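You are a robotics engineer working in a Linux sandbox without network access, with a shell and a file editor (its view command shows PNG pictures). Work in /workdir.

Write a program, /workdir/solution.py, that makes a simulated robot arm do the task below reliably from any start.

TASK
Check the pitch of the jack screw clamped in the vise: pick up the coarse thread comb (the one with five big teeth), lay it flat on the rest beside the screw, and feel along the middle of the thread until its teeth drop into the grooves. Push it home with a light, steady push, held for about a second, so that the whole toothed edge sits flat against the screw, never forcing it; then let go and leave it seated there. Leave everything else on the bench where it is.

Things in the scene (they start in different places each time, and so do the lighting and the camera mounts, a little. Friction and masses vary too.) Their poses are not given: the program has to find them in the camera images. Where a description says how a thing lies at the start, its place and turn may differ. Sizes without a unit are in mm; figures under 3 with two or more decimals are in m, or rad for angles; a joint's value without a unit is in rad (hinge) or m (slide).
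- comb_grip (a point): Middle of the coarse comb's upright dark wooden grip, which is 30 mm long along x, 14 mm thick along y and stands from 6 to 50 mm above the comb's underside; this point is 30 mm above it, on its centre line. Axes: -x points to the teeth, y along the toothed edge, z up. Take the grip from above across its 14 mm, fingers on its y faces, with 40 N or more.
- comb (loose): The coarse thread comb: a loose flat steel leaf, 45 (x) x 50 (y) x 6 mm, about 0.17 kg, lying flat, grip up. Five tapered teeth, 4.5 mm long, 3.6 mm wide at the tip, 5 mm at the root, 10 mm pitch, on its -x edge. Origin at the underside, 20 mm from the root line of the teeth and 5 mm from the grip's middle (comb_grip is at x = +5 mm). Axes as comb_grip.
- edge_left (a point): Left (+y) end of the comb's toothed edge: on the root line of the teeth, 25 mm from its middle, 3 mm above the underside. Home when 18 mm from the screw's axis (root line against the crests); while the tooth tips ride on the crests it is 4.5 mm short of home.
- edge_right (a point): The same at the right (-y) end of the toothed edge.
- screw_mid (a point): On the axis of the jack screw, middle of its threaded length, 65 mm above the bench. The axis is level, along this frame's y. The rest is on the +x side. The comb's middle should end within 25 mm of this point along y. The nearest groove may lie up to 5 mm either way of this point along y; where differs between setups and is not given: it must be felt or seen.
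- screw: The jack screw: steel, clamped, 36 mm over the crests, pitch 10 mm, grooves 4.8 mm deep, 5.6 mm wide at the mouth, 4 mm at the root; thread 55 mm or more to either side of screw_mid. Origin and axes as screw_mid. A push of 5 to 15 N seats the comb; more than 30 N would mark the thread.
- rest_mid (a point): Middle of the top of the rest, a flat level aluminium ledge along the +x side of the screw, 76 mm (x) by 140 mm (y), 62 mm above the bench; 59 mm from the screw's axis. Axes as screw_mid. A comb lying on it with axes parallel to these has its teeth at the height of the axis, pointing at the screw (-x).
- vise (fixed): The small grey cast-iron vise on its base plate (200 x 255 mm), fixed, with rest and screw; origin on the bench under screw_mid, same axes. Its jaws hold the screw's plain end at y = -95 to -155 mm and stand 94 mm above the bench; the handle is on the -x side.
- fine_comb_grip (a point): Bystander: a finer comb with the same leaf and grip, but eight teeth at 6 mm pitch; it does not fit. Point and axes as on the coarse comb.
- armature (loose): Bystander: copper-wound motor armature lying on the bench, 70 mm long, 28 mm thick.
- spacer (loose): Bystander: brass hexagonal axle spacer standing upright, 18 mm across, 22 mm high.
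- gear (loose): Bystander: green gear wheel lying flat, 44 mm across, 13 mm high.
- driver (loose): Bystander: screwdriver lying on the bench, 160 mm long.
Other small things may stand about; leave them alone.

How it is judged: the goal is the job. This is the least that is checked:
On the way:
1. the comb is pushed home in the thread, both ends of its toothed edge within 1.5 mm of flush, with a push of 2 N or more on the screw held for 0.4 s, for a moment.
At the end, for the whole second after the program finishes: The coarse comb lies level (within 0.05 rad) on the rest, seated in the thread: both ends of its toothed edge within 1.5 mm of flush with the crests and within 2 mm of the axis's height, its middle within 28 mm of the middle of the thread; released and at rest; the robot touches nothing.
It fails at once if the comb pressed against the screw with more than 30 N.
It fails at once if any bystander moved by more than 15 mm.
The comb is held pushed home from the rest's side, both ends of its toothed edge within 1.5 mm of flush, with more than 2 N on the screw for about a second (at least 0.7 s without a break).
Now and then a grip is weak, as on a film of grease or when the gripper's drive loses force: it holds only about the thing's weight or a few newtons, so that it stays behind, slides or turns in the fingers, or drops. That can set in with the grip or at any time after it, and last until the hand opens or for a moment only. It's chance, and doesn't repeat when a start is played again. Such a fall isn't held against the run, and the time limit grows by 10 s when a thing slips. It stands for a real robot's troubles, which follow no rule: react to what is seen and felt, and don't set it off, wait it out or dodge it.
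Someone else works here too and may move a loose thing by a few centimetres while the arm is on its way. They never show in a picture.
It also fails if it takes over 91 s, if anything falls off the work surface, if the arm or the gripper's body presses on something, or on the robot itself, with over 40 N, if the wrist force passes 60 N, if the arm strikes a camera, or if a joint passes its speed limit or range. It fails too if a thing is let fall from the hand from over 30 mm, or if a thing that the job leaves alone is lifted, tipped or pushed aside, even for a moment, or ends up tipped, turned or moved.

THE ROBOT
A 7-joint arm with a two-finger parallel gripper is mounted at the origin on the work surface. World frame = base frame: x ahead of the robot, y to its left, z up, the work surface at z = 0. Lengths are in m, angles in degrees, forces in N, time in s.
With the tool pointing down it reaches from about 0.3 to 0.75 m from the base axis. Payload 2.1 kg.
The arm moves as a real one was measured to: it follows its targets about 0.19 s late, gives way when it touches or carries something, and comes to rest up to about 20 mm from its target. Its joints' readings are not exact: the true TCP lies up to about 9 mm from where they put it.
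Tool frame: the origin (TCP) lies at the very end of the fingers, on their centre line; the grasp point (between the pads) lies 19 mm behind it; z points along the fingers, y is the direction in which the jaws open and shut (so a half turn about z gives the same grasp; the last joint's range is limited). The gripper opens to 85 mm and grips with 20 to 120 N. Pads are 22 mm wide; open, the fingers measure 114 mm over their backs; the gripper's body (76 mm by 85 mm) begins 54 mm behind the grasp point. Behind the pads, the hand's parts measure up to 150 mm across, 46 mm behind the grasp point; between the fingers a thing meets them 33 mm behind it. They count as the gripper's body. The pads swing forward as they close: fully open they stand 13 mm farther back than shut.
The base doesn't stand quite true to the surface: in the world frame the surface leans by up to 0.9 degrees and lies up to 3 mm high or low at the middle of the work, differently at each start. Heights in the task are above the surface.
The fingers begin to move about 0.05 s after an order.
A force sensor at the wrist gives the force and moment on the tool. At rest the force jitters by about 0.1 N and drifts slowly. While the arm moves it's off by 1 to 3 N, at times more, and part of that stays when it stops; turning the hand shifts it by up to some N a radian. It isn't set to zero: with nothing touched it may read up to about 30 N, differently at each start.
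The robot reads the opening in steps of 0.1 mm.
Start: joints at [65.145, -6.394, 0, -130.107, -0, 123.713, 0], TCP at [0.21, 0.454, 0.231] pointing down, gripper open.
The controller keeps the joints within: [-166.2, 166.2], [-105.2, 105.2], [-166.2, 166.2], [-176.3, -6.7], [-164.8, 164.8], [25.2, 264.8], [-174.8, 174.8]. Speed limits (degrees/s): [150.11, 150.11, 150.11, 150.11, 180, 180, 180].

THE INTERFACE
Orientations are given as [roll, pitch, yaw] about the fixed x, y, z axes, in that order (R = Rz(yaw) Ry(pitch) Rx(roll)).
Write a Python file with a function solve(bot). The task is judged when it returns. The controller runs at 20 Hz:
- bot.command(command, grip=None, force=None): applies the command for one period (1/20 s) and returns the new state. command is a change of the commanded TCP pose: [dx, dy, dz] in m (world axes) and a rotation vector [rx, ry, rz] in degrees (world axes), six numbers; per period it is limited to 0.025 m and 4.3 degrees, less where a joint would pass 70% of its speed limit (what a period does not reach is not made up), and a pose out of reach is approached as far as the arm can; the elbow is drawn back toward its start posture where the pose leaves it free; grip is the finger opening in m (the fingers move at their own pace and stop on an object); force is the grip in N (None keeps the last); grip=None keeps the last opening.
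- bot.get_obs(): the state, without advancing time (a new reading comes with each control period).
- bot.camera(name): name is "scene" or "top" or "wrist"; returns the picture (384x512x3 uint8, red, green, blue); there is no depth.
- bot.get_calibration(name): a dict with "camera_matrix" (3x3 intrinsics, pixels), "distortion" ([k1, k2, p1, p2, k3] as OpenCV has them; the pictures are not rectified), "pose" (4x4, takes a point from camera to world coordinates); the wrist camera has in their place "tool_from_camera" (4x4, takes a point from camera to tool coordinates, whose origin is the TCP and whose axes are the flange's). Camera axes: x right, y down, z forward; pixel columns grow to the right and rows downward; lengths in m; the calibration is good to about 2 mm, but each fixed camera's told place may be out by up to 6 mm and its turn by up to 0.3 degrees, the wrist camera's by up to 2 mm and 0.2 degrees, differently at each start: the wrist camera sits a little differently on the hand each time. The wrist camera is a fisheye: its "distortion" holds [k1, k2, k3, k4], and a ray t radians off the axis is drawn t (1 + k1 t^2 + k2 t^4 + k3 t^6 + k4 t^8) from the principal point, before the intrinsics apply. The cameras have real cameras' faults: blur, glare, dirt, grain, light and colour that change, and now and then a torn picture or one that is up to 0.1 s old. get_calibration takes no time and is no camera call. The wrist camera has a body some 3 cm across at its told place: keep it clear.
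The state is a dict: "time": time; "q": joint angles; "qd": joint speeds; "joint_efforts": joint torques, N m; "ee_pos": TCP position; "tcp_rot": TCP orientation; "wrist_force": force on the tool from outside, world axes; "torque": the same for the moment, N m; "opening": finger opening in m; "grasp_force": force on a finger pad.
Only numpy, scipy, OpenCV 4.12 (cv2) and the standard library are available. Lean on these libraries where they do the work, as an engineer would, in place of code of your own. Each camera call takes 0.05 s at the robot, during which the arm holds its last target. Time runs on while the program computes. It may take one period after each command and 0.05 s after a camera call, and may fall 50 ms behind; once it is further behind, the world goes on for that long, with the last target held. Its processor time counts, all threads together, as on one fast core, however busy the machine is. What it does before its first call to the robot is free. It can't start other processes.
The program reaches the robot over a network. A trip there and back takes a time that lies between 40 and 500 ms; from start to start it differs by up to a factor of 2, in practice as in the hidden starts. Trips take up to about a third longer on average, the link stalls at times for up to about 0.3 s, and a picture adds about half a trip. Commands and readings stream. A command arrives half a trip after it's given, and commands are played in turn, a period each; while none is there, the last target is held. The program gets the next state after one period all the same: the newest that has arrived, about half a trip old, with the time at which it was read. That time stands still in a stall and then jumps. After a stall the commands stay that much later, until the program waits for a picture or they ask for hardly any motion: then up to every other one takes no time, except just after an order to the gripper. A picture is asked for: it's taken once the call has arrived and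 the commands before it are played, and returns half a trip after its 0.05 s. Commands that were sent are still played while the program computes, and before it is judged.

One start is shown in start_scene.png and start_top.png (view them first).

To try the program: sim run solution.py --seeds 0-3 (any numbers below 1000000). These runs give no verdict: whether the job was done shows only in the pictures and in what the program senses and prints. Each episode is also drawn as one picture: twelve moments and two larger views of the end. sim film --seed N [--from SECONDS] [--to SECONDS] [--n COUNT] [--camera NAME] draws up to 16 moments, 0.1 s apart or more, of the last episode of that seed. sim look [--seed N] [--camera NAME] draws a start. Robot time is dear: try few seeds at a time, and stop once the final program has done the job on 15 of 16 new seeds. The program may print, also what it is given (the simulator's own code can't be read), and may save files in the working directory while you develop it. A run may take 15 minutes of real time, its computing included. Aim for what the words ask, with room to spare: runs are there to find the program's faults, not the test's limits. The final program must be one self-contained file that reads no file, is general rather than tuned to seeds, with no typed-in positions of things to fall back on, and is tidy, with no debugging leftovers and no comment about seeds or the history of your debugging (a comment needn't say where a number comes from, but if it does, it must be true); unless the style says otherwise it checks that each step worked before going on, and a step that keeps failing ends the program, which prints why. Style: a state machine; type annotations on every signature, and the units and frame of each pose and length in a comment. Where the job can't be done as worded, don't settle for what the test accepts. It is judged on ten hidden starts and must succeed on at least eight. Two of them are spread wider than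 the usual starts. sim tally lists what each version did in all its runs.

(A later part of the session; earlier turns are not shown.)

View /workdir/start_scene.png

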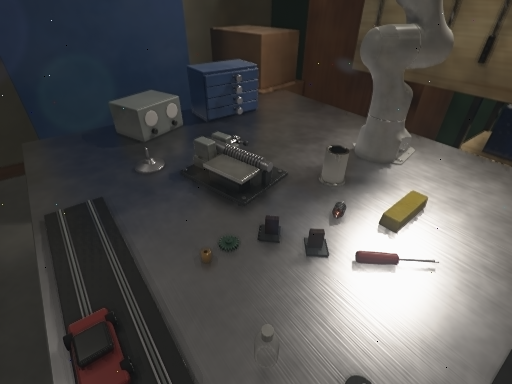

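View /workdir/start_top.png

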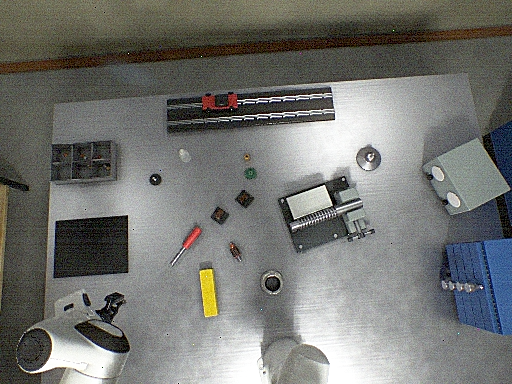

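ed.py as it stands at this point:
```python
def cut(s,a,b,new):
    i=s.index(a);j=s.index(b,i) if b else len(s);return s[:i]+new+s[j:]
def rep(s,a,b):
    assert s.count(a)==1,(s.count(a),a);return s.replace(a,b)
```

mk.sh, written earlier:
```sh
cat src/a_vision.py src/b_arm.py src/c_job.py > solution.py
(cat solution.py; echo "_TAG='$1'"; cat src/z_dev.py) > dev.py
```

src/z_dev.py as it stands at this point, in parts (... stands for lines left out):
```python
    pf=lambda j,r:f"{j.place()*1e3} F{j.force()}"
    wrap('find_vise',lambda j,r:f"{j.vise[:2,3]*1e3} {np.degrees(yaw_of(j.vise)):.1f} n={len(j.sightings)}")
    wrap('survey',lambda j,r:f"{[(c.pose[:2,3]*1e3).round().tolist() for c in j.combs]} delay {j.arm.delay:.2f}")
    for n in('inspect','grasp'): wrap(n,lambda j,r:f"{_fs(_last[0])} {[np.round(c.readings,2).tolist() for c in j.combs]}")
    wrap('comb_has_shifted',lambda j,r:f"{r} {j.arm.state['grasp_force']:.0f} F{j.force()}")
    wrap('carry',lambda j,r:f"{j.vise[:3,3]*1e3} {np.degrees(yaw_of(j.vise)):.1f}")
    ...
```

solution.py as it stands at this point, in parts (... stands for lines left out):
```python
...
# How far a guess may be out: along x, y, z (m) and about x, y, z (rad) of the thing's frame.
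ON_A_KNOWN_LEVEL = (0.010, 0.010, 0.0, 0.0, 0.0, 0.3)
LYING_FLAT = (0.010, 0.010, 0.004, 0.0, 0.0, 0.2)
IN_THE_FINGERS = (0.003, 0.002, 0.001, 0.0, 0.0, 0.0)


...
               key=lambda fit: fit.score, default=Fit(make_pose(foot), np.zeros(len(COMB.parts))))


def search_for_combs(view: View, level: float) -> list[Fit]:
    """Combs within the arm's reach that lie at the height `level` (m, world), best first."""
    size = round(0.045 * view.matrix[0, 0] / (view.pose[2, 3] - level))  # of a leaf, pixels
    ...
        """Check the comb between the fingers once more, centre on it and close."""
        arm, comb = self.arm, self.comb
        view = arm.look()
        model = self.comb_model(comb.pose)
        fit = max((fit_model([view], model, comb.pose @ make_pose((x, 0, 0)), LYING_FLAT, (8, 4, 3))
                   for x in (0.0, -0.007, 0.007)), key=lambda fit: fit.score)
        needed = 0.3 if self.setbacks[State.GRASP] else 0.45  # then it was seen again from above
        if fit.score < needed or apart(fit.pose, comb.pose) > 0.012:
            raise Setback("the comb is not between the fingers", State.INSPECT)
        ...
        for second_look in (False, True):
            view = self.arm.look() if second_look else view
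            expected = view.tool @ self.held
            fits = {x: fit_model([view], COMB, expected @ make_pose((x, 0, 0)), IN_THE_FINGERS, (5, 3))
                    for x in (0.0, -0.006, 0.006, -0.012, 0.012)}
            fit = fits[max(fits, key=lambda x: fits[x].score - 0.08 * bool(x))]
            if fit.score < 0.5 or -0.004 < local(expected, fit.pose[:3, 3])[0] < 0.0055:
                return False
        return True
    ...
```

```bash
cd /workdir; python3 - <<'E'
from ed import *
s=open('src/c_job.py').read()
s=cut(s,"        model = self.comb_model(comb.pose)\n","        needed = 0.3 if","        fit = fit_allowing_slip(view, self.comb_model(comb.pose), comb.pose, BARELY_MOVED)\n")
s=cut(s,"            fits = {x: fit_model","            if fit.score < 0.5 or","            fit = fit_allowing_slip(view, COMB, expected, IN_THE_FINGERS)\n")
open('src/c_job.py','w').write(s)
s=open('src/a_vision.py').read()
s=rep(s,"IN_THE_FINGERS =","BARELY_MOVED = (0.004, 0.004, 0.002, 0.0, 0.0, 0.05)\nIN_THE_FINGERS =")
s=rep(s,"def search_for_combs",'''def fit_allowing_slip(view: View, model: Model, expected: Array, spread: ArrayLike) -> Fit:
    """The comb at `expected` (m, world), unless it fits clearly better shifted along its x."""
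    unmoved, *shifted = (fit_model([view], model, expected @ make_pose((x, 0, 0)), spread, (5, 3))
                         for x in (0.0, -0.006, 0.006, -0.012, 0.012))
    best = max(shifted, key=lambda fit: fit.score)
    return best if best.score > unmoved.score + 0.08 else unmoved


def search_for_combs''')
open('src/a_vision.py','w').write(s)
s=open('src/z_dev.py').read()
s=rep(s,'f"{_fs(_last[0])} {[np','f"{_fs(Fit(j.comb.pose,_last[0].support))} {[np')
open('src/z_dev.py','w').write(s)
E
sh mk.sh f; cat solution.py | sed -n '1,520p'
```

```bash
cd /workdir; sed -n '521,$p' solution.py; awk 'length>100{print FNR": "length}' solution.py
```

```text
"""Seat the coarse thread comb in the jack screw.

The vise and the combs are found by fitting box models to edges in the pictures; the rest, the
crests and the grooves are then found by touch. The job itself is the state machine in `Job`.

Lengths are in m, angles in rad, forces in N and times in s unless a comment says otherwise.
A pose is a 4x4 matrix that takes points from the named thing's frame to the world frame.
"""
from __future__ import annotations

from collections import Counter, deque
from dataclasses import dataclass, field
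from enum import Enum, auto
from itertools import cycle
from typing import Any, Callable, Iterator, Sequence

import cv2
import numpy as np
from numpy.typing import ArrayLike
from scipy.ndimage import gaussian_filter1d
from scipy.optimize import least_squares
from scipy.spatial.transform import Rotation

cv2.setNumThreads(1)

Array = np.ndarray
DARK, BRIGHT, BROWN = range(3)  # picture channels: the ways a part can stand out


@dataclass(frozen=True)
class Box:
    """A part of a thing, aligned with that thing's axes."""
    low: tuple[float, float, float]  # m, the thing's frame
    high: tuple[float, float, float]  # m, the thing's frame
    channel: int = DARK
    spacing: float = 0.003  # m between samples along its outline


@dataclass(frozen=True)
class Model:
    """A thing's shape: the parts whose outlines are fitted, and screens that only hide them."""
    parts: tuple[Box, ...]
    screens: tuple[Box, ...] = ()


# The comb; m, comb frame.
LEAF = Box((-0.022, -0.025, 0.0), (0.025, 0.025, 0.006), DARK)  # takes in half the teeth's length
GRIP = Box((-0.010, -0.007, 0.006), (0.020, 0.007, 0.050), BROWN)
COMB = Model((LEAF, GRIP))
COMB_AT_SCREW = Model((LEAF, GRIP), (Box((-0.040, -0.040, 0.0), (-0.019, 0.040, 0.010)),))
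GRIP_X = 0.005
ROOT_X = -0.020
TOOTH_LENGTH = 0.0045
COARSE_PITCH = 0.010
FINE_PITCH = 0.006

# The vise; m, vise frame.
PLATE = Box((-0.087, -0.1635, 0.0), (0.113, 0.0915, 0.012), DARK, 0.010)
REST = Box((0.021, -0.070, 0.060), (0.097, 0.070, 0.062), BRIGHT, 0.005)
SCREW = Box((-0.018, -0.165, 0.047), (0.016, 0.092, 0.075))
JAWS = Box((-0.115, -0.170, 0.010), (0.062, -0.080, 0.094))
VISE = Model((PLATE, REST), (SCREW, JAWS))
REST_Z = REST.high[2]
HOME_X = 0.018 - ROOT_X  # where the origin of a seated comb lies


# ---------------------------------------------------------------------------------- geometry

def make_pose(position: ArrayLike, yaw: float = 0.0) -> Array:
    """A level pose at `position` (m), turned by `yaw` (rad), both in the parent frame."""
    pose = np.eye(4)
    pose[:3, :3] = Rotation.from_rotvec([0.0, 0.0, yaw]).as_matrix()
    pose[:3, 3] = position
    return pose


def nudged(pose: Array, change: Array) -> Array:
    """`pose` after a shift (change[:3], m) and a turn (change[3:6], rad) in its own frame."""
    step = make_pose(change[:3])
    step[:3, :3] = Rotation.from_rotvec(change[3:6]).as_matrix()
    return pose @ step


def transform(pose: Array, points: ArrayLike) -> Array:
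    """Points (m) taken from the pose's own frame to its parent frame."""
    return np.asarray(points) @ pose[:3, :3].T + pose[:3, 3]


def local(pose: Array, points: ArrayLike) -> Array:
    """Points (m) taken from the pose's parent frame to its own frame."""
    return (np.asarray(points) - pose[:3, 3]) @ pose[:3, :3]


def yaw_of(pose: Array) -> float:
    """Heading (rad) of the pose's x axis in the parent frame."""
    return float(np.arctan2(pose[1, 0], pose[0, 0]))


def pose_error(goal: Array, pose: Array) -> tuple[Array, Array]:
    """Shift (m) and rotation vector (rad), world axes, that take `pose` to `goal`."""
    turn = Rotation.from_matrix(goal[:3, :3] @ pose[:3, :3].T).as_rotvec()
    return goal[:3, 3] - pose[:3, 3], turn


def apart(first: Array, second: Array) -> float:
    """Level distance (m) between two poses in the same frame."""
    return float(np.linalg.norm(first[:2, 3] - second[:2, 3]))


def blocked(eye: Array, points: Array, boxes: Sequence[Box]) -> Array:
    """Which points a box hides from the eye (all in m, in the boxes' frame)."""
    hidden = np.zeros(len(points), bool)
    rays = points - eye + 1e-12
    for box in boxes:
        to_low, to_high = (box.low - eye) / rays, (box.high - eye) / rays
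        enter = np.minimum(to_low, to_high).max(axis=1)
        leave = np.maximum(to_low, to_high).min(axis=1)
        hidden |= (enter < leave) & (enter < 0.995) & (leave > 0.0)
    return hidden


def hand_boxes(opening: float) -> list[Box]:
    """Rough hull of the hand (m, tool frame) at a finger opening (m)."""
    half = opening / 2
    tip = 0.001 - 0.013 * (opening / 0.085) ** 2
    boxes = [Box((-0.030, -0.045, -0.130), (0.030, 0.045, -0.094))]
    for side in (-1, 1):
        for width, inner, outer, back in ((0.012, half + 0.0005, half + 0.010, 0.0),
                                          (0.016, half + 0.0005, half + 0.030, 0.035),
                                          (0.020, 0.5 * half + 0.004, half + 0.030, 0.050)):
            right, left = sorted((side * inner, side * outer))
            boxes.append(Box((-width, right, -0.100), (width, left, tip - back)))
    return boxes


# ------------------------------------------------------------------------------------ vision

class View:
    """A picture, as DARK, BRIGHT and BROWN channels, with the camera that took it."""

    def __init__(self, image: Array, calibration: dict[str, Any], tool: Array,
                 opening: float) -> None:
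        """`tool` is the TCP pose (m, world) and `opening` the fingers' gap (m) at the time."""
        self.fisheye = "tool_from_camera" in calibration
        self.matrix = np.asarray(calibration["camera_matrix"], float)
        self.distortion = np.asarray(calibration["distortion"], float)
        self.pose = (tool @ calibration["tool_from_camera"] if self.fisheye
                     else np.asarray(calibration["pose"], float))  # camera; m, world
        self.tool = tool
        self.hand = hand_boxes(opening)
        rgb = cv2.GaussianBlur(cv2.medianBlur(image, 3).astype(np.float32), (0, 0), 0.6)
        grey = rgb.mean(axis=2)
        grey = 0.5 * grey / (cv2.blur(cv2.blur(grey, (61, 61)), (61, 61)) + 10)  # even out the light
        middle = rgb[40:260:4, 120:400:4].reshape(-1, 3) + 1
        usable = (middle.min(axis=1) > 40) & (middle.max(axis=1) < 245)
        if usable.any():  # balance the colours on the grey bench
            rgb = rgb / np.median(middle[usable] / middle[usable, 1:2], axis=0)
        red, green, blue = np.moveaxis(rgb, 2, 0)
        warmth = red - 0.7 * green - 0.3 * blue
        yellowness = np.maximum(2 * green - red - blue - 10, 0)
        self.channels = cv2.merge([-grey, grey, 2 * (warmth - yellowness) / (red + green + 20)])

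    def project(self, points: Array) -> Array:
        """Pixels (column, row) of points (m, world)."""
        project = cv2.fisheye.projectPoints if self.fisheye else cv2.projectPoints
        pixels = project(local(self.pose, points).reshape(-1, 1, 3), np.zeros(3), np.zeros(3),
                         self.matrix, self.distortion)[0]
        return pixels.reshape(*points.shape[:-1], 2)

    def point_at(self, pixel: Array, height: float) -> Array:
        """Where a pixel's ray comes down to z = `height` (m, world)."""
        undistort = cv2.fisheye.undistortPoints if self.fisheye else cv2.undistortPoints
        flat = undistort(np.reshape(pixel, (1, 1, 2)), self.matrix, self.distortion)
        ray = self.pose[:3, :3] @ np.append(flat, 1.0)
        return self.pose[:3, 3] + ray * (height - self.pose[2, 3]) / min(ray[2], -1e-3)

    def sample(self, pixels: Array) -> Array:
        """The channels at a two-dimensional array of pixels."""
        return cv2.remap(self.channels, pixels.astype(np.float32), None, cv2.INTER_LINEAR,
                         borderMode=cv2.BORDER_REPLICATE)


@dataclass
class Outline:
    """Samples of the silhouette that a model shows in one view."""
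    points: Array  # m, model frame
    part: Array  # index of the box that each sample is on
    pixels: Array
    normals: Array  # outward unit vectors in the picture


@dataclass
class Fit:
    """A model laid over the pictures."""
    pose: Array  # m, world
    support: Array  # for each part, the share of its outline that lies on an edge

    @property
    def score(self) -> float:
        return float(self.support.mean())


def silhouette(box: Box, eye: Array) -> tuple[Array, Array]:
    """Points (m) and tangents on the edges that bound a box seen from `eye` (its frame)."""
    ends = np.array([box.low, box.high])
    faces_eye = np.array([eye < ends[0], eye > ends[1]])
    sight = (ends.mean(axis=0) - eye) / np.linalg.norm(ends.mean(axis=0) - eye)
    points, tangents = [np.empty((0, 3))], [np.empty((0, 3))]
    for along in range(3):
        first, second = (along + 1) % 3, (along + 2) % 3
        length = (ends[1, along] - ends[0, along]) * np.sqrt(1 - sight[along] ** 2)  # as it appears
        count = int(length / box.spacing)
        for i, j in np.ndindex(2, 2):
            if count > 1 and faces_eye[i, first] != faces_eye[j, second]:
                edge = np.empty((count, 3))
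                edge[:, along] = np.linspace(*ends[:, along], count + 2)[1:-1]
                edge[:, first], edge[:, second] = ends[i, first], ends[j, second]
                points.append(edge)
                tangents.append(np.tile(np.eye(3)[along], (count, 1)))
    return np.vstack(points), np.vstack(tangents)


def outline(view: View, model: Model, pose: Array) -> Outline | None:
    """The visible silhouette of a model at `pose` (m, world); None if hardly any shows."""
    eye = local(pose, view.pose[:3, 3])
    screens = model.parts + model.screens
    rows = []
    for index, box in enumerate(model.parts):
        points, tangents = silhouette(box, eye)
        inward = np.mean([box.low, box.high], axis=0) - points
        seen = ~blocked(eye, points, [other for other in screens if other is not box])
        rows.append((points[seen], tangents[seen], inward[seen], np.full(seen.sum(), index)))
    points, tangents, inward, part = (np.concatenate(column) for column in zip(*rows))
    world = transform(pose, np.stack([points, points + 0.001 * tangents, points + inward]))
    pixels, ahead, inside = view.project(world)
    normals = (ahead - pixels)[:, ::-1] * [1, -1]
    normals /= np.linalg.norm(normals, axis=1, keepdims=True) + 1e-9
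    normals *= np.sign(np.sum(normals * (pixels - inside), axis=1, keepdims=True))
    seen = ~blocked(local(view.tool, view.pose[:3, 3]), local(view.tool, world[0]), view.hand)
    seen &= np.all((pixels > 3) & (pixels < np.array(view.channels.shape[1::-1]) - 4), axis=1)
    if seen.sum() < 10:
        return None
    return Outline(points[seen], part[seen], pixels[seen], normals[seen])


def own_channel(values: Array, model: Model, line: Outline) -> Array:
    """From rows of channel values, one row per sample, the channel of that sample's part."""
    channels = np.array([box.channel for box in model.parts])
    return values[np.arange(len(values)), :, channels[line.part]]


def find_edges(view: View, model: Model, line: Outline,
               reach: float) -> tuple[Array, Array]:
    """For each sample, the best edge pixel within `reach` pixels and its clearness (0 to 1)."""
    offsets = np.arange(-reach - 1, reach + 1.01, 0.25)
    values = view.sample(line.pixels[:, None] + offsets[:, None] * line.normals[:, None])
    samples = np.arange(len(values))
    profile = own_channel(values, model, line)
    fall, offsets = profile[:, :-8] - profile[:, 8:], offsets[4:-4]
    best = np.argmax(fall * np.exp(-0.5 * (offsets / (1.3 * reach)) ** 2), axis=1)
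    clearness = np.clip((fall[samples, best] - 0.01) / 0.04, 0, 1) * (np.abs(offsets[best]) < reach)
    return line.pixels + offsets[best, None] * line.normals, clearness


def fit_model(views: Sequence[View], model: Model, guess: Array, spread: ArrayLike,
              reaches: Sequence[float] = (6, 4, 3)) -> Fit:
    """Pull a model from `guess` (m, world) onto the edges in the views.

    `spread` is how far the guess may be out along (m) and about (rad) the model's axes. Each part
    may also swell or shrink by a pixel or so in each view, as blur and glare make it do.
    """
    spread = np.asarray(spread, float)
    unknowns = np.zeros(6 + len(views) * len(model.parts))
    matches: list[tuple[int, Outline, Array, Array]] = []

    def misses(values: Array) -> Array:
        pose = nudged(guess, values[:6] * spread)
        swell = 0.5 * values[6:].reshape(len(views), -1)  # pixels
        return np.concatenate([
            np.sum((views[i].project(transform(pose, line.points)) - edges) * line.normals, axis=1)
            + swell[i, line.part] for i, line, edges, _ in matches])

    def residuals(values: Array, weights: Array) -> Array:
        return np.concatenate([misses(values) * weights, values])

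    for reach in reaches:
        lines = [outline(view, model, nudged(guess, unknowns[:6] * spread)) for view in views]
        matches = [(i, line, *find_edges(views[i], model, line, reach))
                   for i, line in enumerate(lines) if line is not None]
        if not matches:
            return Fit(guess, np.zeros(len(model.parts)))
        clearness = np.concatenate([match[3] for match in matches])
        unknowns = least_squares(residuals, unknowns, args=(clearness,), loss="cauchy",
                                 f_scale=reach / 2.5, max_nfev=6, ftol=1e-2).x
    on_edge = clearness * np.exp(-0.5 * (misses(unknowns) / 1.2) ** 2)
    part = np.concatenate([match[1].part for match in matches])
    counts = np.maximum(np.bincount(part, minlength=len(model.parts)), 5)
    return Fit(nudged(guess, unknowns[:6] * spread),
               np.bincount(part, on_edge, len(model.parts)) / counts)


# How far a guess may be out: along x, y, z (m) and about x, y, z (rad) of the thing's frame.
ON_A_KNOWN_LEVEL = (0.010, 0.010, 0.0, 0.0, 0.0, 0.3)
LYING_FLAT = (0.010, 0.010, 0.004, 0.0, 0.0, 0.2)
BARELY_MOVED = (0.004, 0.004, 0.002, 0.0, 0.0, 0.05)
IN_THE_FINGERS = (0.003, 0.002, 0.001, 0.0, 0.0, 0.0)


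def search_for_vise(view: View) -> Fit:
    """Search all of the bench within the arm's reach for the vise."""
    cell = 0.005  # m, side of a cell of the bench map
    xs, ys = np.arange(0.1, 1.0, cell), np.arange(-0.7, 0.7, cell)  # m, world
    grid = np.stack(np.meshgrid(xs, ys, [REST_Z * 0.7], indexing="ij"), axis=-1)[:, :, 0]
    bench = np.log(view.sample(view.project(grid))[..., BRIGHT] + 0.1)
    half = 38  # cells from the template's middle to its border
    cells = np.moveaxis(np.mgrid[-half:half + 1, -half:half + 1], 0, -1) * cell
    guesses = []
    for yaw in np.radians(np.arange(-180, 180, 6)):
        flat = cells @ make_pose((0, 0, 0), yaw)[:2, :2]  # m, vise frame
        template = np.zeros(flat.shape[:2], np.float32)
        for box, shade in ((PLATE, -1.0), (JAWS, -0.2), (SCREW, -0.2), (REST, 0.7)):
            template[np.all((flat > box.low[:2]) & (flat < box.high[:2]), axis=-1)] = shade
        _, match, _, (column, row) = cv2.minMaxLoc(
            cv2.matchTemplate(bench, template, cv2.TM_CCOEFF_NORMED))
        guesses.append((match, make_pose((xs[row + half], ys[column + half], 0.0), yaw)))
    guesses.sort(key=lambda guess: -guess[0])
    return max((fit_model([view], VISE, pose, ON_A_KNOWN_LEVEL, (8, 5, 3))
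                for _, pose in guesses[:3]), key=lambda fit: fit.score)


def fit_vise_near(view: View, guess: Array) -> Fit:
    """The vise within some 30 mm of `guess` (m, world)."""
    starts = (-0.016, 0.0, 0.016)  # m, vise frame
    rough = max((fit_model([view], VISE, guess @ make_pose((x, y, 0)), ON_A_KNOWN_LEVEL, (12, 5))
                 for x in starts for y in starts), key=lambda fit: fit.score)
    return fit_model([view], VISE, rough.pose, LYING_FLAT, (4, 3))


def fit_comb_near(view: View, foot: Array, radius: float) -> Fit:
    """The best comb, at any turn, whose grip stands within `radius` (m) of `foot` (m, world)."""
    scale = view.matrix[0, 0] / np.linalg.norm(foot - view.pose[:3, 3])  # pixels per m
    steps = int(np.ceil(radius * scale / 2.5))
    shifts = 2.5 * np.mgrid[-steps:steps + 1, -steps:steps + 1].reshape(2, -1).T  # pixels
    shifts = shifts[np.hypot(*shifts.T) <= 2.5 * steps + 1]
    foot_pixel = view.project(foot[None])[0]
    guesses = []
    for yaw in np.radians(np.arange(0, 360, 12)):
        facing = make_pose((0, 0, 0), yaw) @ make_pose((-GRIP_X, 0, 0))
        line = outline(view, COMB, make_pose(foot) @ facing)
        if line is None:
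            continue
        pixels, across = line.pixels[:, None] + shifts, 2 * line.normals[:, None]
        fall = own_channel(view.sample(pixels - across) - view.sample(pixels + across), COMB, line)
        scores = np.tanh(fall / 0.1).mean(axis=0)
        place = view.point_at(foot_pixel + shifts[scores.argmax()], foot[2])
        guesses.append((scores.max(), make_pose(place) @ facing))
    guesses.sort(key=lambda guess: -guess[0])
    return max((fit_model([view], COMB, pose, ON_A_KNOWN_LEVEL, (4, 3)) for _, pose in guesses[:3]),
               key=lambda fit: fit.score, default=Fit(make_pose(foot), np.zeros(len(COMB.parts))))


def fit_allowing_slip(view: View, model: Model, expected: Array, spread: ArrayLike) -> Fit:
    """The comb at `expected` (m, world), unless it fits clearly better shifted along its x."""
    unmoved, *shifted = (fit_model([view], model, expected @ make_pose((x, 0, 0)), spread, (5, 3))
                         for x in (0.0, -0.006, 0.006, -0.012, 0.012))
    best = max(shifted, key=lambda fit: fit.score)
    return best if best.score > unmoved.score + 0.08 else unmoved


def search_for_combs(view: View, level: float) -> list[Fit]:
    """Combs within the arm's reach that lie at the height `level` (m, world), best first."""
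    size = round(0.045 * view.matrix[0, 0] / (view.pose[2, 3] - level))  # of a leaf, pixels
    darkness = cv2.morphologyEx(cv2.blur(view.channels[..., DARK], (size, size)), cv2.MORPH_TOPHAT,
                                np.ones((2 * size + 1, 2 * size + 1), np.uint8))
    blobs = []
    for threshold in (0.20, 0.11, 0.05):
        brown = (view.channels[..., BROWN] > threshold).astype(np.uint8)
        brown = cv2.morphologyEx(brown, cv2.MORPH_OPEN, np.ones((3, 3), np.uint8))
        _, _, stats, centres = cv2.connectedComponentsWithStats(brown)
        for pixels, centre in zip(stats[1:, cv2.CC_STAT_AREA], centres[1:]):
            middle = view.point_at(centre, level + 0.032)  # of the grip; m, world
            area = pixels * (np.linalg.norm(middle - view.pose[:3, 3]) / view.matrix[0, 0]) ** 2
            if 1.5e-4 < area < 2.4e-3 and middle[0] > 0.25 and 0.3 < np.hypot(*middle[:2]) < 0.82:
                column, row = centre.astype(int)
                blobs.append((darkness[row, column], np.append(middle[:2], level)))
    feet: list[Array] = []  # m, world
    for _, foot in sorted(blobs, key=lambda blob: -blob[0]):
        if all(np.linalg.norm(foot - other) > 0.012 for other in feet):
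            feet.append(foot)
    fits = [fit_comb_near(view, foot, 0.012) for foot in feet[:8]]
    return distinct([fit for fit in fits if looks_like_comb(fit)])


def looks_like_comb(fit: Fit) -> bool:
    return fit.score > 0.53 and fit.support[0] > 0.55


def distinct(fits: Sequence[Fit]) -> list[Fit]:
    """The best fit at each place, best first."""
    kept: list[Fit] = []
    for fit in sorted(fits, key=lambda fit: -fit.score):
        if all(apart(fit.pose, other.pose) > 0.035 for other in kept):
            kept.append(fit)
    return kept


def coarseness(view: View, comb: Array) -> float:
    """How the toothed edge of a comb (m, world) ripples: +1 purely coarse, -1 purely fine."""
    xs = ROOT_X + np.linspace(-TOOTH_LENGTH - 0.001, 0.001, 7)  # m, comb frame
    ys = np.linspace(-0.021, 0.021, 85)  # m, comb frame
    strip = np.stack(np.meshgrid(xs, ys, [0.003], indexing="ij"), axis=-1)[:, :, 0]
    shade = view.sample(view.project(transform(comb, strip)))[..., DARK]
    shade = gaussian_filter1d(shade, 1.0) - gaussian_filter1d(shade, 6.0, mode="nearest")
    shade /= np.sqrt(gaussian_filter1d(shade ** 2, 10.0) + 0.003 ** 2)  # shadowed teeth count too
    coarse, fine = (2 * np.abs(np.mean(shade * np.exp(2j * np.pi * ys / pitch), axis=1)).max() ** 2
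                    for pitch in (COARSE_PITCH, FINE_PITCH))
    return float(coarse - fine)


# --------------------------------------------------------------------------------------- arm

PERIOD = 0.05  # s
ARM_LAG = 0.19  # s
BUMP_FORCE = 10.0  # N, well above the sensor's error in motion
STILL = np.zeros(3)
UP = np.array([0.0, 0.0, 1.0])
POINTING_DOWN = np.diag([1.0, -1.0, -1.0, 1.0])  # the tool's axes in a level frame
WRIST_RANGE = np.radians(167)


def tool_pose(state: dict[str, Any]) -> Array:
    """The TCP pose (m, world) in a reading."""
    pose = make_pose(state["ee_pos"])
    pose[:3, :3] = Rotation.from_euler("xyz", state["tcp_rot"], degrees=True).as_matrix()
    return pose


def bearing(pose: Array) -> float:
    """Direction (rad) in which a pose (m, world) lies from the base."""
    return float(np.arctan2(pose[1, 3], pose[0, 3]))


def wrist_angle(tool: Array) -> float:
    """About where the last joint stands (rad) at a downward TCP pose (m, world)."""
    return (bearing(tool) - yaw_of(tool) + np.pi) % (2 * np.pi) - np.pi


def within_wrist_range(tool: Array) -> Array:
    """A downward TCP pose (m, world), turned back as far as the last joint's range requires."""
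    angle = wrist_angle(tool)
    return tool @ make_pose(STILL, np.clip(angle, -WRIST_RANGE, WRIST_RANGE) - angle)


class Arm:
    """The robot behind its slow link: readings, pictures and motions."""

    def __init__(self, bot: Any) -> None:
        self.bot = bot
        self.state = bot.get_obs()
        self.recent = deque([self.state], maxlen=6)  # the newest distinct readings
        self.stale = 0  # periods since the last new reading
        self.target = self.pose  # commanded TCP pose; m, world
        self.sent = deque([self.target], maxlen=40)  # the newest targets
        self.zero = np.zeros(6)  # N and N m, world axes
        self.trips: list[float] = []  # s, round trips measured on camera calls

    @property
    def time(self) -> float:
        return float(self.state["time"])

    @property
    def opening(self) -> float:
        """Gap between the fingers (m)."""
        return float(self.state["opening"])

    @property
    def pose(self) -> Array:
        """Measured TCP pose (m, world)."""
        return tool_pose(self.state)

    @property
    def delay(self) -> float:
        """Time (s) from giving a command to reading its effect."""
        return ARM_LAG + PERIOD + float(np.median(self.trips or [0.5]))

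    def wrench(self, readings: int = 3) -> Array:
        """Mean force (N) and moment (N m) on the tool since `tare`, world axes."""
        newest = list(self.recent)[-readings:]
        return np.mean([[*s["wrist_force"], *s["torque"]] for s in newest], axis=0) - self.zero

    def tare(self, load: float = 0.0) -> None:
        """Zero the sensor as it will read once a further `load` (N) hangs from the hand."""
        self.zero = self.zero + self.wrench(5)
        self.zero[2] -= load

    def bumped(self) -> bool:
        return bool(np.linalg.norm(self.wrench()[:3]) > BUMP_FORCE)

    def _read(self, state: dict[str, Any]) -> None:
        self.stale = 0 if state["time"] > self.time else self.stale + 1
        self.state = state
        if not self.stale:
            self.recent.append(state)

    def look(self, camera: str = "wrist") -> View:
        asked = self.time
        image = self.bot.camera(camera)
        self._read(self.bot.get_obs())
        self.trips.append(float(np.clip((self.time - asked - PERIOD) / 1.5, 0.04, 0.7)))
        return View(image, self.bot.get_calibration(camera), self.pose, self.opening)

    def step(self, shift: Array = STILL, turn: Array = STILL, grip: float | None = None,
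             force: float | None = None) -> None:
        """For one period, move the target by `shift` (m) and `turn` (rad), world axes."""
        self.target = self.target.copy()
        self.target[:3, 3] += shift
        self.target[:3, :3] = Rotation.from_rotvec(turn).as_matrix() @ self.target[:3, :3]
        self.sent.append(self.target)
        self._read(self.bot.command([*shift, *np.degrees(turn)], grip=grip, force=force))
```

```text
    def wait(self, seconds: float) -> None:
        for _ in range(round(seconds / PERIOD)):
            self.step()

    def come_to_rest(self) -> None:
        """Wait until the commands sent have been played and the tool has stopped."""
        self.wait(self.delay + 0.1)
        for _ in range(24):
            shift, turn = pose_error(self.pose, tool_pose(self.recent[-3]))
            if self.stale < 2 and np.linalg.norm(shift) < 0.0004 and np.linalg.norm(turn) < 0.002:
                return
            self.step()

    def glide(self, shift: Array, turn: Array = STILL, speed: float = 0.2,
              stop: Callable[[], bool] | None = None, spin: float = 0.0) -> bool:
        """Move the target smoothly by `shift` (m) and `turn` (rad), world axes, and `spin` (rad)
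        about the vertical, at a mean `speed` (m/s). If `stop` fires, take back the commands still
        under way and return False."""
        start = self.target
        seconds = max(np.linalg.norm(shift) / speed, (np.linalg.norm(turn) + abs(spin)) / 0.85) + 0.2
        phase = np.linspace(0.0, 1.0, int(seconds / PERIOD) + 1)[1:]
        for done, share in enumerate(phase ** 2 * (3 - 2 * phase), start=1):
            waypoint = make_pose(start[:3, 3] + share * shift, share * spin)
            waypoint[:3, :3] @= Rotation.from_rotvec(share * turn).as_matrix() @ start[:3, :3]
            self.step(*pose_error(waypoint, self.target))
            if stop is not None and stop():
                earlier = self.sent[-1 - min(done, round(self.delay / PERIOD))]
                self.glide(*pose_error(earlier, self.target), speed=0.3)
                return False
        return True

    def move(self, goal: Array, speed: float = 0.2, stop: Callable[[], bool] | None = None) -> bool:
        """Glide the target to the TCP pose `goal` (m, world), the way round that the wrist can."""
        spin = bearing(goal) - wrist_angle(goal) - bearing(self.target) + wrist_angle(self.target)
        _, turn = pose_error(make_pose(STILL, -spin) @ goal, self.target)
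        return self.glide(goal[:3, 3] - self.target[:3, 3], turn, speed, stop, spin)

    def trim(self, goal: Array, distance: float, angle: float, tries: int) -> None:
        """From rest, offset the target until the arm lies within `distance` (m) and `angle` (rad)
        of the TCP pose `goal` (m, world), meets something, or the tries run out."""
        for _ in range(tries):
            shift, turn = pose_error(goal, self.pose)
            if np.abs(shift).max() < distance and np.abs(turn).max() < angle or self.bumped():
                return
            self.glide(shift, turn)
            self.come_to_rest()

    def rise_to(self, height: float, speed: float = 0.1) -> None:
        """Raise the target straight up to `height` (m, world), if it is below that."""
        if height > self.target[2, 3]:
            self.glide(UP * (height - self.target[2, 3]), speed=speed)

    def relax(self) -> None:
        """Take most of the spring load out of the arm, so that it doesn't jump once it is free."""
        shift, turn = pose_error(self.pose, self.target)
        self.glide(0.8 * shift, 0.8 * turn, speed=0.05)
        self.wait(0.3)

    def set_fingers(self, opening: float, force: float | None = None) -> None:
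        """Order an opening (m) and wait until the fingers stop."""
        self.step(grip=opening, force=force)
        self.wait(self.delay + 0.1)
        for _ in range(40):
            if self.stale < 2 and abs(self.opening - self.recent[-4]["opening"]) < 0.00025:
                return
            self.step()


# --------------------------------------------------------------------------------------- job

OPEN = 0.044  # m, finger gap around the grip
GRIP_FORCE = 70.0  # N
FIRM_FORCE = 45.0  # N, below which the grip counts as weak
COMB_WEIGHT = 1.7  # N
GRASP_HEIGHT = 0.016  # m, TCP above the comb's underside
HOVER_HEIGHT = 0.075  # m, TCP above the comb's underside, clear of the grip
CARRY_HEIGHT = 0.105  # m, comb's underside above the bench, clear of the vise
SURVEY_HEIGHT = 0.19  # m, TCP above the bench
VIEWPOINTS = ((0.0, 0.0, 0.0), (0.03, 0.04, 0.04), (0.03, -0.04, 0.06))  # m, comb frame; for glare
MID_REACH = 0.58  # m from the base axis
LAY_X = HOME_X + 0.012  # m, vise frame: where the comb is laid down, clear of the crests
SWEEP_START, SWEEP_END = -0.005, 0.017  # m, vise frame: the stretch of y that is felt along
REST_FORCE = 2.5  # N, keeps the comb flat on the rest
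FEEL_FORCE = 4.5  # N, keeps the teeth on the crests
CAUGHT_FORCE = 4.5  # N along the screw: more than friction, so the teeth are in the grooves
PUSH_FORCE = 9.0  # N
PUSH_TIME = 1.0  # s
SEATED_GAP = 0.002  # m short of home that a seated comb may appear in a picture
TIME_LIMIT, SLIP_ALLOWANCE = 91.0, 10.0  # s
SHORTEST_ATTEMPT = 21.0  # s, from grasping the comb on the rest to the end
MAX_SETBACKS = 4  # in any one state


class State(Enum):
    FIND_VISE = auto()
    SURVEY = auto()
    INSPECT = auto()
    REACH = auto()
    GRASP = auto()
    LIFT = auto()
    CARRY = auto()
    LAY = auto()
    FEEL = auto()
    PUSH = auto()
    RELEASE = auto()
    VERIFY = auto()
    BACK_OFF = auto()
    SET_DOWN = auto()
    FIND_DROPPED = auto()
    DONE = auto()


class Setback(Exception):
    """A step did not work; the job goes on from `resume`."""

    def __init__(self, reason: str, resume: State) -> None:
        super().__init__(reason)
        self.resume = resume


@dataclass(eq=False)
class Comb:
    """What is known of one comb."""
    pose: Array  # m, world
    readings: list[float] = field(default_factory=list)  # coarseness in each close look
    misses: int = 0  # looks in a row that did not find it

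    @property
    def coarseness(self) -> float:
        return float(np.mean(self.readings or [0.0]))


def over_grip(comb: Array, height: float) -> Array:
    """The TCP pose (m, world) on the grip's centre line, `height` (m) above a comb's underside."""
    return within_wrist_range(comb @ make_pose((GRIP_X, 0, height)) @ POINTING_DOWN)


class Job:
    """The state machine: each state is the method of that name and returns the next state."""

    def __init__(self, bot: Any) -> None:
        self.arm = Arm(bot)
        self.setbacks: Counter[State] = Counter()
        self.deadline = TIME_LIMIT  # s
        self.vise = np.eye(4)  # m, world
        self.sightings: list[Fit] = []  # of combs, by the top camera
        self.survey_turns = cycle((0.0, -0.25, 0.25, -0.6, -1.0))  # rad, about the base axis
        self.combs: list[Comb] = []
        self.comb = Comb(np.eye(4))  # the one being worked on
        self.identified = False  # whether that one is known to be the coarse comb
        self.held = np.eye(4)  # the comb in the hand; m, tool frame
        self.rest_z = REST_Z  # m, vise frame: the comb's underside when it met the rest
        self.touch_x = HOME_X  # m, vise frame: the comb's origin when it met the screw

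    def run(self) -> None:
        state = State.FIND_VISE
        while state is not State.DONE:
            if state is State.GRASP and self.arm.time > self.deadline - SHORTEST_ATTEMPT:
                self.withdraw()
                print("Stopped: too little time is left for another attempt.")
                return
            try:
                state = getattr(self, state.name.lower())()
            except Setback as setback:
                print(f"{self.arm.time:.1f} s, {state.name}: {setback}.")
                self.setbacks[state] += 1
                if self.setbacks[state] > MAX_SETBACKS:
                    print(f"Stopped: {state.name} keeps failing.")
                    return
                state = setback.resume
        print(f"Done at {self.arm.time:.1f} s: the coarse comb is seated in the thread.")

    # ---- finding things

    def find_vise(self) -> State:
        """Find the vise, and roughly the combs, with the top camera."""
        view = self.arm.look("top")
        fit = search_for_vise(view)
        if fit.score < 0.6:
            raise Setback("the vise is not to be seen", State.FIND_VISE)
        self.vise = fit.pose
        self.sightings = [seen for seen in search_for_combs(view, 0.0)[:2] if seen.score > 0.8]
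        self.arm.step(grip=OPEN)
        return State.SURVEY

    def survey(self) -> State:
        """Look over the bench from the wrist and list the combs, the likeliest first."""
        if self.sightings:
            spot = np.mean([seen.pose[:2, 3] for seen in self.sightings], axis=0)  # m, world
            direction, radius = np.arctan2(spot[1], spot[0]), np.hypot(*spot)
        else:
            direction, radius = (bearing(self.arm.pose) + bearing(self.vise)) / 2, MID_REACH
        direction += next(self.survey_turns)
        radius = np.clip(radius + 0.06, MID_REACH, 0.68)
        view = self.look_down_at(radius * np.array([np.cos(direction), np.sin(direction)]))
        fits = [fit for rank, fit in enumerate(search_for_combs(view, 0.0))
                if fit.score > (0.65 if rank < 2 else 0.8)]
        fits.sort(key=lambda fit: -min(fit.score, 0.82) - 0.3 * coarseness(view, fit.pose))
        fits += [seen for seen in self.sightings
                 if all(apart(seen.pose, fit.pose) > 0.06 for fit in fits)]
        if not fits:
            raise Setback("no comb is to be seen", State.SURVEY)
        self.combs = [Comb(fit.pose) for fit in fits]
        self.comb, self.identified = self.combs[0], False
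        return State.INSPECT

    def inspect(self) -> State:
        """Hover over the comb, find it afresh and look at its teeth."""
        arm, comb = self.arm, self.comb
        self.travel(over_grip(comb.pose @ make_pose(VIEWPOINTS[comb.misses % 3]), HOVER_HEIGHT))
        view = arm.look()
        fit = fit_comb_near(view, transform(comb.pose, (GRIP_X, 0, 0)), 0.055)
        if self.comb_model(comb.pose) is COMB_AT_SCREW:
            unmoved = fit_model([view], COMB_AT_SCREW, comb.pose, ON_A_KNOWN_LEVEL, (8, 4, 3))
            fit = unmoved if unmoved.score > fit.score - 0.1 else fit
        fit = fit_model([view], self.comb_model(fit.pose), fit.pose, LYING_FLAT, (3, 3))
        if not looks_like_comb(fit) or self.is_another_comb(fit.pose):
            raise Setback("the comb is not to be seen here", self.after_missing_comb())
        comb.pose, comb.misses = fit.pose, 0
        if self.identified:
            return State.REACH
        comb.readings.append(coarseness(view, comb.pose))
        if len(comb.readings) == 1 and comb.coarseness < 0.15 and self.turn_to_next_comb():
            return State.INSPECT
        if comb.coarseness < -0.15:
            raise Setback("only a fine comb was found", State.SURVEY)
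        return State.REACH

    def find_dropped(self) -> State:
        """Look for the coarse comb around where it was last known, on bench, plate and rest."""
        last = self.comb.pose
        aside = VIEWPOINTS[self.setbacks[State.FIND_DROPPED] % 3]
        view = self.look_down_at(last[:2, 3] + (0.04, 2 * aside[1]))
        fits = [fit for level in (0.0, PLATE.high[2], REST_Z)
                for fit in search_for_combs(view, self.vise[2, 3] + level)
                if self.level_under(fit.pose) == level and apart(fit.pose, last) < 0.2
                and not self.is_another_comb(fit.pose)]
        if not fits:
            raise Setback("the comb is not lying flat anywhere near", State.FIND_DROPPED)
        self.comb.pose = max(fits, key=lambda fit: fit.score - apart(fit.pose, last)).pose
        return State.INSPECT

    # ---- fetching the comb

    def reach(self) -> State:
        """Lower the open fingers around the grip."""
        arm = self.arm
        hover = over_grip(self.comb.pose, HOVER_HEIGHT)
        shift, turn = pose_error(hover, arm.pose)
        if abs(shift @ hover[:3, 1]) > 0.007 or apart(hover, arm.pose) > 0.012 or abs(turn[2]) > 0.2:
            arm.move(hover, 0.1)
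            arm.come_to_rest()
        arm.tare()
        if not arm.move(over_grip(self.comb.pose, GRASP_HEIGHT), 0.045, arm.bumped):
            raise Setback("the fingers met something on the way down", State.INSPECT)
        arm.come_to_rest()
        return State.GRASP

    def grasp(self) -> State:
        """Check the comb between the fingers once more, centre on it and close."""
        arm, comb = self.arm, self.comb
        view = arm.look()
        fit = fit_allowing_slip(view, self.comb_model(comb.pose), comb.pose, BARELY_MOVED)
        needed = 0.3 if self.setbacks[State.GRASP] else 0.45  # then it was seen again from above
        if fit.score < needed or apart(fit.pose, comb.pose) > 0.012:
            raise Setback("the comb is not between the fingers", State.INSPECT)
        comb.pose = fit.pose
        if self.level_under(comb.pose) != REST_Z:
            self.confirm_coarse(view)
        arm.trim(over_grip(comb.pose, GRASP_HEIGHT), 0.0025, 0.014, tries=2)
        arm.tare(load=COMB_WEIGHT)
        arm.set_fingers(0.0, GRIP_FORCE)
        held = np.linalg.inv(arm.pose) @ comb.pose
        self.held = make_pose(STILL, -yaw_of(held)) @ held  # the pads square and centre the grip
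        self.held[1, 3] = 0.0
        if not self.grip_is_firm():
            raise Setback("the fingers did not close firmly on the grip", State.SET_DOWN)
        if self.lies_ready():
            self.rest_z = self.place()[2]
            return State.FEEL
        return State.LIFT

    def lift(self) -> State:
        """Take the comb up to carrying height and see that it has come along."""
        arm = self.arm
        goal = arm.pose
        if self.comb_model(self.comb.pose) is COMB_AT_SCREW:
            goal[:3, 3] += 0.020 * self.vise[:3, 0]
        goal[2, 3] = self.tool_for((0.0, 0.0, CARRY_HEIGHT))[2, 3]
        if arm.move(goal, 0.06, lambda: not self.grip_is_firm()):
            arm.come_to_rest()
            if self.grip_is_firm() and not self.comb_has_shifted(arm.look()):
                return State.CARRY
        raise Setback("the grip did not hold in the lift", State.SET_DOWN)

    def carry(self) -> State:
        """Bring the comb over the rest and find the vise from there."""
        arm = self.arm
        route = [self.tool_for((LAY_X + 0.010, 0.0, CARRY_HEIGHT))]
        x, y, _ = self.place()
        if x < LAY_X - 0.020 and y > 0.15:  # go round the screw's free end rather than over it
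            route.insert(0, self.tool_for((LAY_X + 0.010, 0.15, CARRY_HEIGHT)))
        if all(arm.move(goal, 0.17, self.hand_is_empty) for goal in route):
            arm.come_to_rest()
        if self.hand_is_empty():
            raise Setback("the comb fell from the fingers", State.SET_DOWN)
        arm.tare()
        view = arm.look()
        fit = fit_vise_near(view, self.vise)
        if fit.score < 0.5:
            raise Setback("the vise is not to be seen from the wrist", State.CARRY)
        self.vise = fit.pose
        if not self.grip_is_firm() or self.comb_has_shifted(view):
            arm.move(self.tool_for((LAY_X + 0.005, SWEEP_START, CARRY_HEIGHT)), 0.05)
            raise Setback("the comb slipped on the way", State.SET_DOWN)
        return State.LAY

    # ---- seating it

    def lay(self) -> State:
        """Lower the comb, square to the screw, until it lies on the rest."""
        arm = self.arm
        goal = self.tool_for((LAY_X, SWEEP_START, REST_Z + 0.008))
        if not arm.move(goal, 0.04, arm.bumped):
            raise Setback("the comb met something above the rest", State.SET_DOWN)
        arm.come_to_rest()
        arm.trim(goal, 0.003, 0.008, tries=1)
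        if self.force()[2] < REST_FORCE:
            arm.tare()
        for _ in self.periods(6.0):
            self.comply(0.0, 0.0, -0.007)
            self.rest_z = self.place()[2]
            if self.force()[2] > 1.8:
                return State.FEEL
            if self.rest_z < REST_Z - 0.015:
                break
        raise Setback("the rest was not felt", State.SET_DOWN)

    def feel(self) -> State:
        """Bring the teeth up to the crests and slide along until they drop in or catch."""
        self.touch_screw()
        for direction, force in ((1, FEEL_FORCE), (-1, FEEL_FORCE + 1.5)):
            for _ in self.periods(9.0):
                self.slide(self.yielding(0, force), direction * 0.004)
                x, y, _ = self.place()
                if x < self.touch_x - 0.002 or -direction * self.force()[1] > CAUGHT_FORCE:
                    return State.PUSH
                if not SWEEP_START - 0.010 < y < SWEEP_END and y * direction > 0:
                    break
        raise Setback("the teeth found no grooves", State.BACK_OFF)

    def push(self) -> State:
        """Push home and hold, giving way sideways and turning until the whole edge bears."""
        arm = self.arm
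        start = steady_since = arm.time
        for _ in self.periods(8.0):
            lopsided = self.lopsided_moment()
            self.slide(self.yielding(0, PUSH_FORCE), self.yielding(1, 0.0), 0.15 * lopsided)
            squaring = abs(lopsided) > 0.05 and arm.time < start + 4.0
            if squaring or abs(self.force()[0] - PUSH_FORCE) > 2.0:
                steady_since = arm.time
            if arm.time - steady_since >= PUSH_TIME:
                break
        else:
            raise Setback("the push did not become steady", State.SET_DOWN)
        depth = self.touch_x - self.place()[0]  # about zero if the teeth went straight in
        if 0.0015 < depth < TOOTH_LENGTH - 0.001:
            raise Setback(f"the teeth went in by only {depth * 1e3:.1f} mm", State.BACK_OFF)
        return State.RELEASE

    def release(self) -> State:
        """Let go of the seated comb and take the hand away."""
        self.let_go()
        self.withdraw()
        return State.VERIFY

    def verify(self) -> State:
        """See from above that the released comb lies in the thread."""
        gap = self.measure_gap()
        if gap is None and not self.setbacks[State.VERIFY]:
            self.travel(over_grip(self.comb.pose @ make_pose(VIEWPOINTS[1]), HOVER_HEIGHT))
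            raise Setback("the comb is hard to make out", State.VERIFY)
        if gap is None or gap > SEATED_GAP:
            raise Setback("the comb did not stay seated", State.INSPECT)
        return State.DONE

    # ---- recovering

    def back_off(self) -> State:
        """Draw the comb away from the screw, to lay it down again."""
        self.arm.relax()
        self.arm.move(self.tool_for((LAY_X, self.place()[1], self.rest_z + 0.015)), 0.04)
        return State.CARRY

    def set_down(self) -> State:
        """Put a badly held comb down on what is under it and let go, to take it afresh."""
        arm = self.arm
        self.deadline = TIME_LIMIT + SLIP_ALLOWANCE
        level = self.level_under(arm.pose @ self.held)
        aimed = local(self.vise, (arm.target @ self.held)[:3, 3])[2]  # m, vise frame
        if not self.hand_is_empty() and max(aimed, self.place()[2]) > level + 0.005:
            arm.glide(UP * (level - 0.006 - aimed), speed=0.03,
                      stop=lambda: self.force()[2] > 5.0 or self.hand_is_empty())
            arm.come_to_rest()
        empty, high = self.hand_is_empty(), self.place()[2] > level + 0.035
        self.let_go()
        if high:
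            return State.FIND_DROPPED
        return State.INSPECT if empty else State.GRASP

    # ---- seeing

    def travel(self, goal: Array) -> None:
        """Take the empty hand to the TCP pose `goal` (m, world), over the things on the bench."""
        arm = self.arm
        above = goal.copy()
        if apart(goal, arm.pose) > 0.06:
            above[2, 3] = max(goal[2, 3], CARRY_HEIGHT + 0.015)
        arm.rise_to(min(above[2, 3], arm.target[2, 3] + HOVER_HEIGHT))
        arm.move(above, 0.25)
        if above[2, 3] > goal[2, 3]:
            arm.move(goal, 0.12)
        arm.come_to_rest()

    def withdraw(self) -> None:
        """Take the open fingers straight up, clear of the comb's grip."""
        self.arm.rise_to(self.comb.pose[2, 3] + HOVER_HEIGHT, speed=0.06)
        self.arm.come_to_rest()

    def look_down_at(self, spot: Array) -> View:
        """A wide wrist view with the TCP high over `spot` (x, y in m, world)."""
        self.travel(make_pose((*spot, SURVEY_HEIGHT)) @ POINTING_DOWN)
        return self.arm.look()

    def is_another_comb(self, pose: Array) -> bool:
        """Whether `pose` (m, world) is where a comb other than the one worked on was seen."""
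        return any(apart(pose, other.pose) < 0.02 for other in self.combs if other is not self.comb)

    def turn_to_next_comb(self) -> bool:
        """Go on with a comb not yet looked at, or else with a coarser one, if there is any."""
        current = self.comb
        self.comb = max(self.combs, key=lambda comb: (not comb.readings, comb.coarseness),
                        default=current)
        return self.comb is not current

    def after_missing_comb(self) -> State:
        """Try another viewpoint; after that, search more widely or give this candidate up."""
        self.comb.misses += 1
        if self.comb.misses < 2:
            return State.INSPECT
        if self.identified:
            return State.FIND_DROPPED
        self.combs.remove(self.comb)
        return State.INSPECT if self.turn_to_next_comb() else State.SURVEY

    def confirm_coarse(self, view: View) -> None:
        """Make sure from a close view that the comb between the fingers has the big teeth."""
        comb = self.comb
        comb.readings.append(coarseness(view, comb.pose))
        if abs(comb.readings[-1]) < 0.35:
            comb.readings.append(coarseness(self.arm.look(), comb.pose))
        rivals = [other.coarseness for other in self.combs if other is not comb and other.readings]
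        needed = np.clip(max(rivals) + 0.2, 0.05, 0.3) if rivals else 0.3
        self.identified = comb.coarseness > needed and comb.readings[-1] > -0.2
        if not self.identified:
            resume = State.INSPECT if self.turn_to_next_comb() else State.SURVEY
            raise Setback("this comb's teeth don't look coarse", resume)

    def level_under(self, pose: Array) -> float:
        """Height (m, vise frame) of the rest, plate or bench under `pose` (m, world)."""
        spot = local(self.vise, pose[:3, 3])[:2]
        return next((box.high[2] for box in (REST, PLATE)
                     if np.all((spot > box.low[:2]) & (spot < box.high[:2]))), 0.0)

    def comb_model(self, pose: Array) -> Model:
        """The model for a comb at `pose` (m, world): without the toothed edge if that is hidden."""
        at_screw = local(self.vise, pose[:3, 3])[0] < HOME_X + TOOTH_LENGTH + 0.004
        return COMB_AT_SCREW if at_screw and self.level_under(pose) == REST_Z else COMB

    def comb_has_shifted(self, view: View) -> bool:
        """Whether this view and a second one clearly show the comb out of place in the fingers.

        From the camera, sinking and tipping both look much like a shift along the comb's x.
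        """
        for second_look in (False, True):
            view = self.arm.look() if second_look else view
            expected = view.tool @ self.held
            fit = fit_allowing_slip(view, COMB, expected, IN_THE_FINGERS)
            if fit.score < 0.5 or -0.004 < local(expected, fit.pose[:3, 3])[0] < 0.0055:
                return False
        return True

    def measure_gap(self) -> float | None:
        """How far (m) the comb lies short of home, or None if it doesn't show there.

        Comb and vise are taken from the same picture. Looks again if in doubt.
        """
        for _ in range(2):
            view = self.arm.look()
            vise = fit_model([view], VISE, self.vise, LYING_FLAT, (5, 3, 3)).pose
            y = local(vise, self.comb.pose[:3, 3])[1]
            fit = max((fit_model([view], COMB_AT_SCREW, vise @ make_pose((x, y, REST_Z)),
                                 ON_A_KNOWN_LEVEL) for x in (HOME_X, HOME_X + TOOTH_LENGTH)),
                      key=lambda fit: fit.score)
            seen = np.linalg.inv(vise) @ fit.pose
            gap = seen[0, 3] - HOME_X if fit.score > 0.45 and abs(yaw_of(seen)) < 0.12 else None
            if gap is not None and gap <= SEATED_GAP:
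                break
        return gap

    # ---- feeling

    def tool_for(self, place: ArrayLike) -> Array:
        """The TCP pose (m, world) that holds the comb square at `place` (m, vise frame)."""
        return self.vise @ make_pose(place) @ np.linalg.inv(self.held)

    def place(self) -> Array:
        """Where the held comb's origin is (m, vise frame)."""
        return local(self.vise, (self.arm.pose @ self.held)[:3, 3])

    def force(self) -> Array:
        """Force on the tool (N, vise axes)."""
        return self.arm.wrench()[:3] @ self.vise[:3, :3]

    def lopsided_moment(self) -> float:
        """Moment (N m, about z) on the toothed edge beyond what its middle half could bear."""
        push, sideways, _ = self.force()
        moment = -self.arm.wrench()[3:] @ self.arm.pose[:3, 2] + (GRIP_X - ROOT_X) * sideways
        borne = 0.02 + abs(push) * LEAF.high[1] / 2
        return float(moment - np.clip(moment, -borne, borne))

    def lies_ready(self) -> bool:
        """Whether the comb just grasped already lies on the rest, facing the thread's middle."""
        pose = self.arm.pose @ self.held
        square = abs(yaw_of(np.linalg.inv(self.vise) @ pose)) < 0.06
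        x, y, _ = self.place()
        return self.level_under(pose) == REST_Z and square and x < LAY_X + 0.015 and -0.015 < y < 0.008

    def hand_is_empty(self) -> bool:
        return self.arm.opening < 0.009

    def grip_is_firm(self) -> bool:
        squeeze = max(state["grasp_force"] for state in list(self.arm.recent)[-3:])
        return 0.011 < self.arm.opening < 0.0155 and squeeze > FIRM_FORCE

    def periods(self, seconds: float) -> Iterator[None]:
        """Control periods for up to `seconds`, as long as the grip holds."""
        for _ in range(round(seconds / PERIOD)):
            if not self.grip_is_firm():
                raise Setback("the grip gave way", State.SET_DOWN)
            yield

    def yielding(self, axis: int, force: float) -> float:
        """Speed (m/s) along a vise axis that brings the force on the tool there to `force` (N)."""
        return float(np.clip((self.force()[axis] - force) * 0.0006 / self.arm.delay, -0.008, 0.008))

    def comply(self, x: float, y: float, z: float, spin: float = 0.0) -> None:
        """Move for one period at these speeds (m/s, vise axes), keeping the comb level, and square
        unless `spin` (rad/s) turns it. Holds still while the readings are stalled."""
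        arm = self.arm
        if arm.stale > 1:
            arm.step()
            return
        turn = pose_error(self.tool_for(STILL), arm.pose)[1] * 0.45 / arm.delay
        turn[2] = spin or turn[2]
        arm.step(self.vise[:3, :3] @ (x, y, z) * PERIOD, turn * PERIOD)

    def slide(self, x: float, y: float, spin: float = 0.0) -> None:
        """Like `comply`, bearing lightly on the rest, and noticing if the hand goes on alone."""
        self.comply(x, y, self.yielding(2, REST_FORCE), spin)
        reached, _, height = self.place()
        if height < self.rest_z - 0.005 or reached < self.touch_x - TOOTH_LENGTH - 0.003:
            raise Setback("the comb is sliding in the fingers", State.SET_DOWN)

    def touch_screw(self) -> None:
        """Slide the comb over the rest until its teeth bear on the screw."""
        self.touch_x = HOME_X
        start_x, start_y, _ = self.place()
        trail = deque([np.inf, start_x], maxlen=10)  # the comb's last x; m, vise frame
        for _ in self.periods(9.0):
            bearing_on = self.force()[0] > FEEL_FORCE - 1.2 and abs(trail[0] - trail[-1]) < 0.0008
            if bearing_on and self.arm.stale < 2:
                self.touch_x = trail[-1]
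                return
            drift = np.clip(self.place()[1] - start_y, -0.003, 0.003)
            self.slide(self.yielding(0, FEEL_FORCE + 2.5), -drift * 0.4 / self.arm.delay)
            trail.append(self.place()[0])
        raise Setback("the screw was not felt", State.SET_DOWN)

    def let_go(self) -> None:
        """Ease off, note where the comb should be lying, and open the fingers."""
        arm = self.arm
        pose = arm.pose @ self.held
        height = self.vise[2, 3] + self.level_under(pose)
        self.comb.pose = make_pose((*pose[:2, 3], height), yaw_of(pose))
        arm.relax()
        arm.set_fingers(OPEN)
        if arm.opening < OPEN - 0.01:
            raise Setback("the fingers did not open", State.SET_DOWN)


def solve(bot: Any) -> None:
    Job(bot).run()
153: 101
540: 101
770: 101
1057: 103
```

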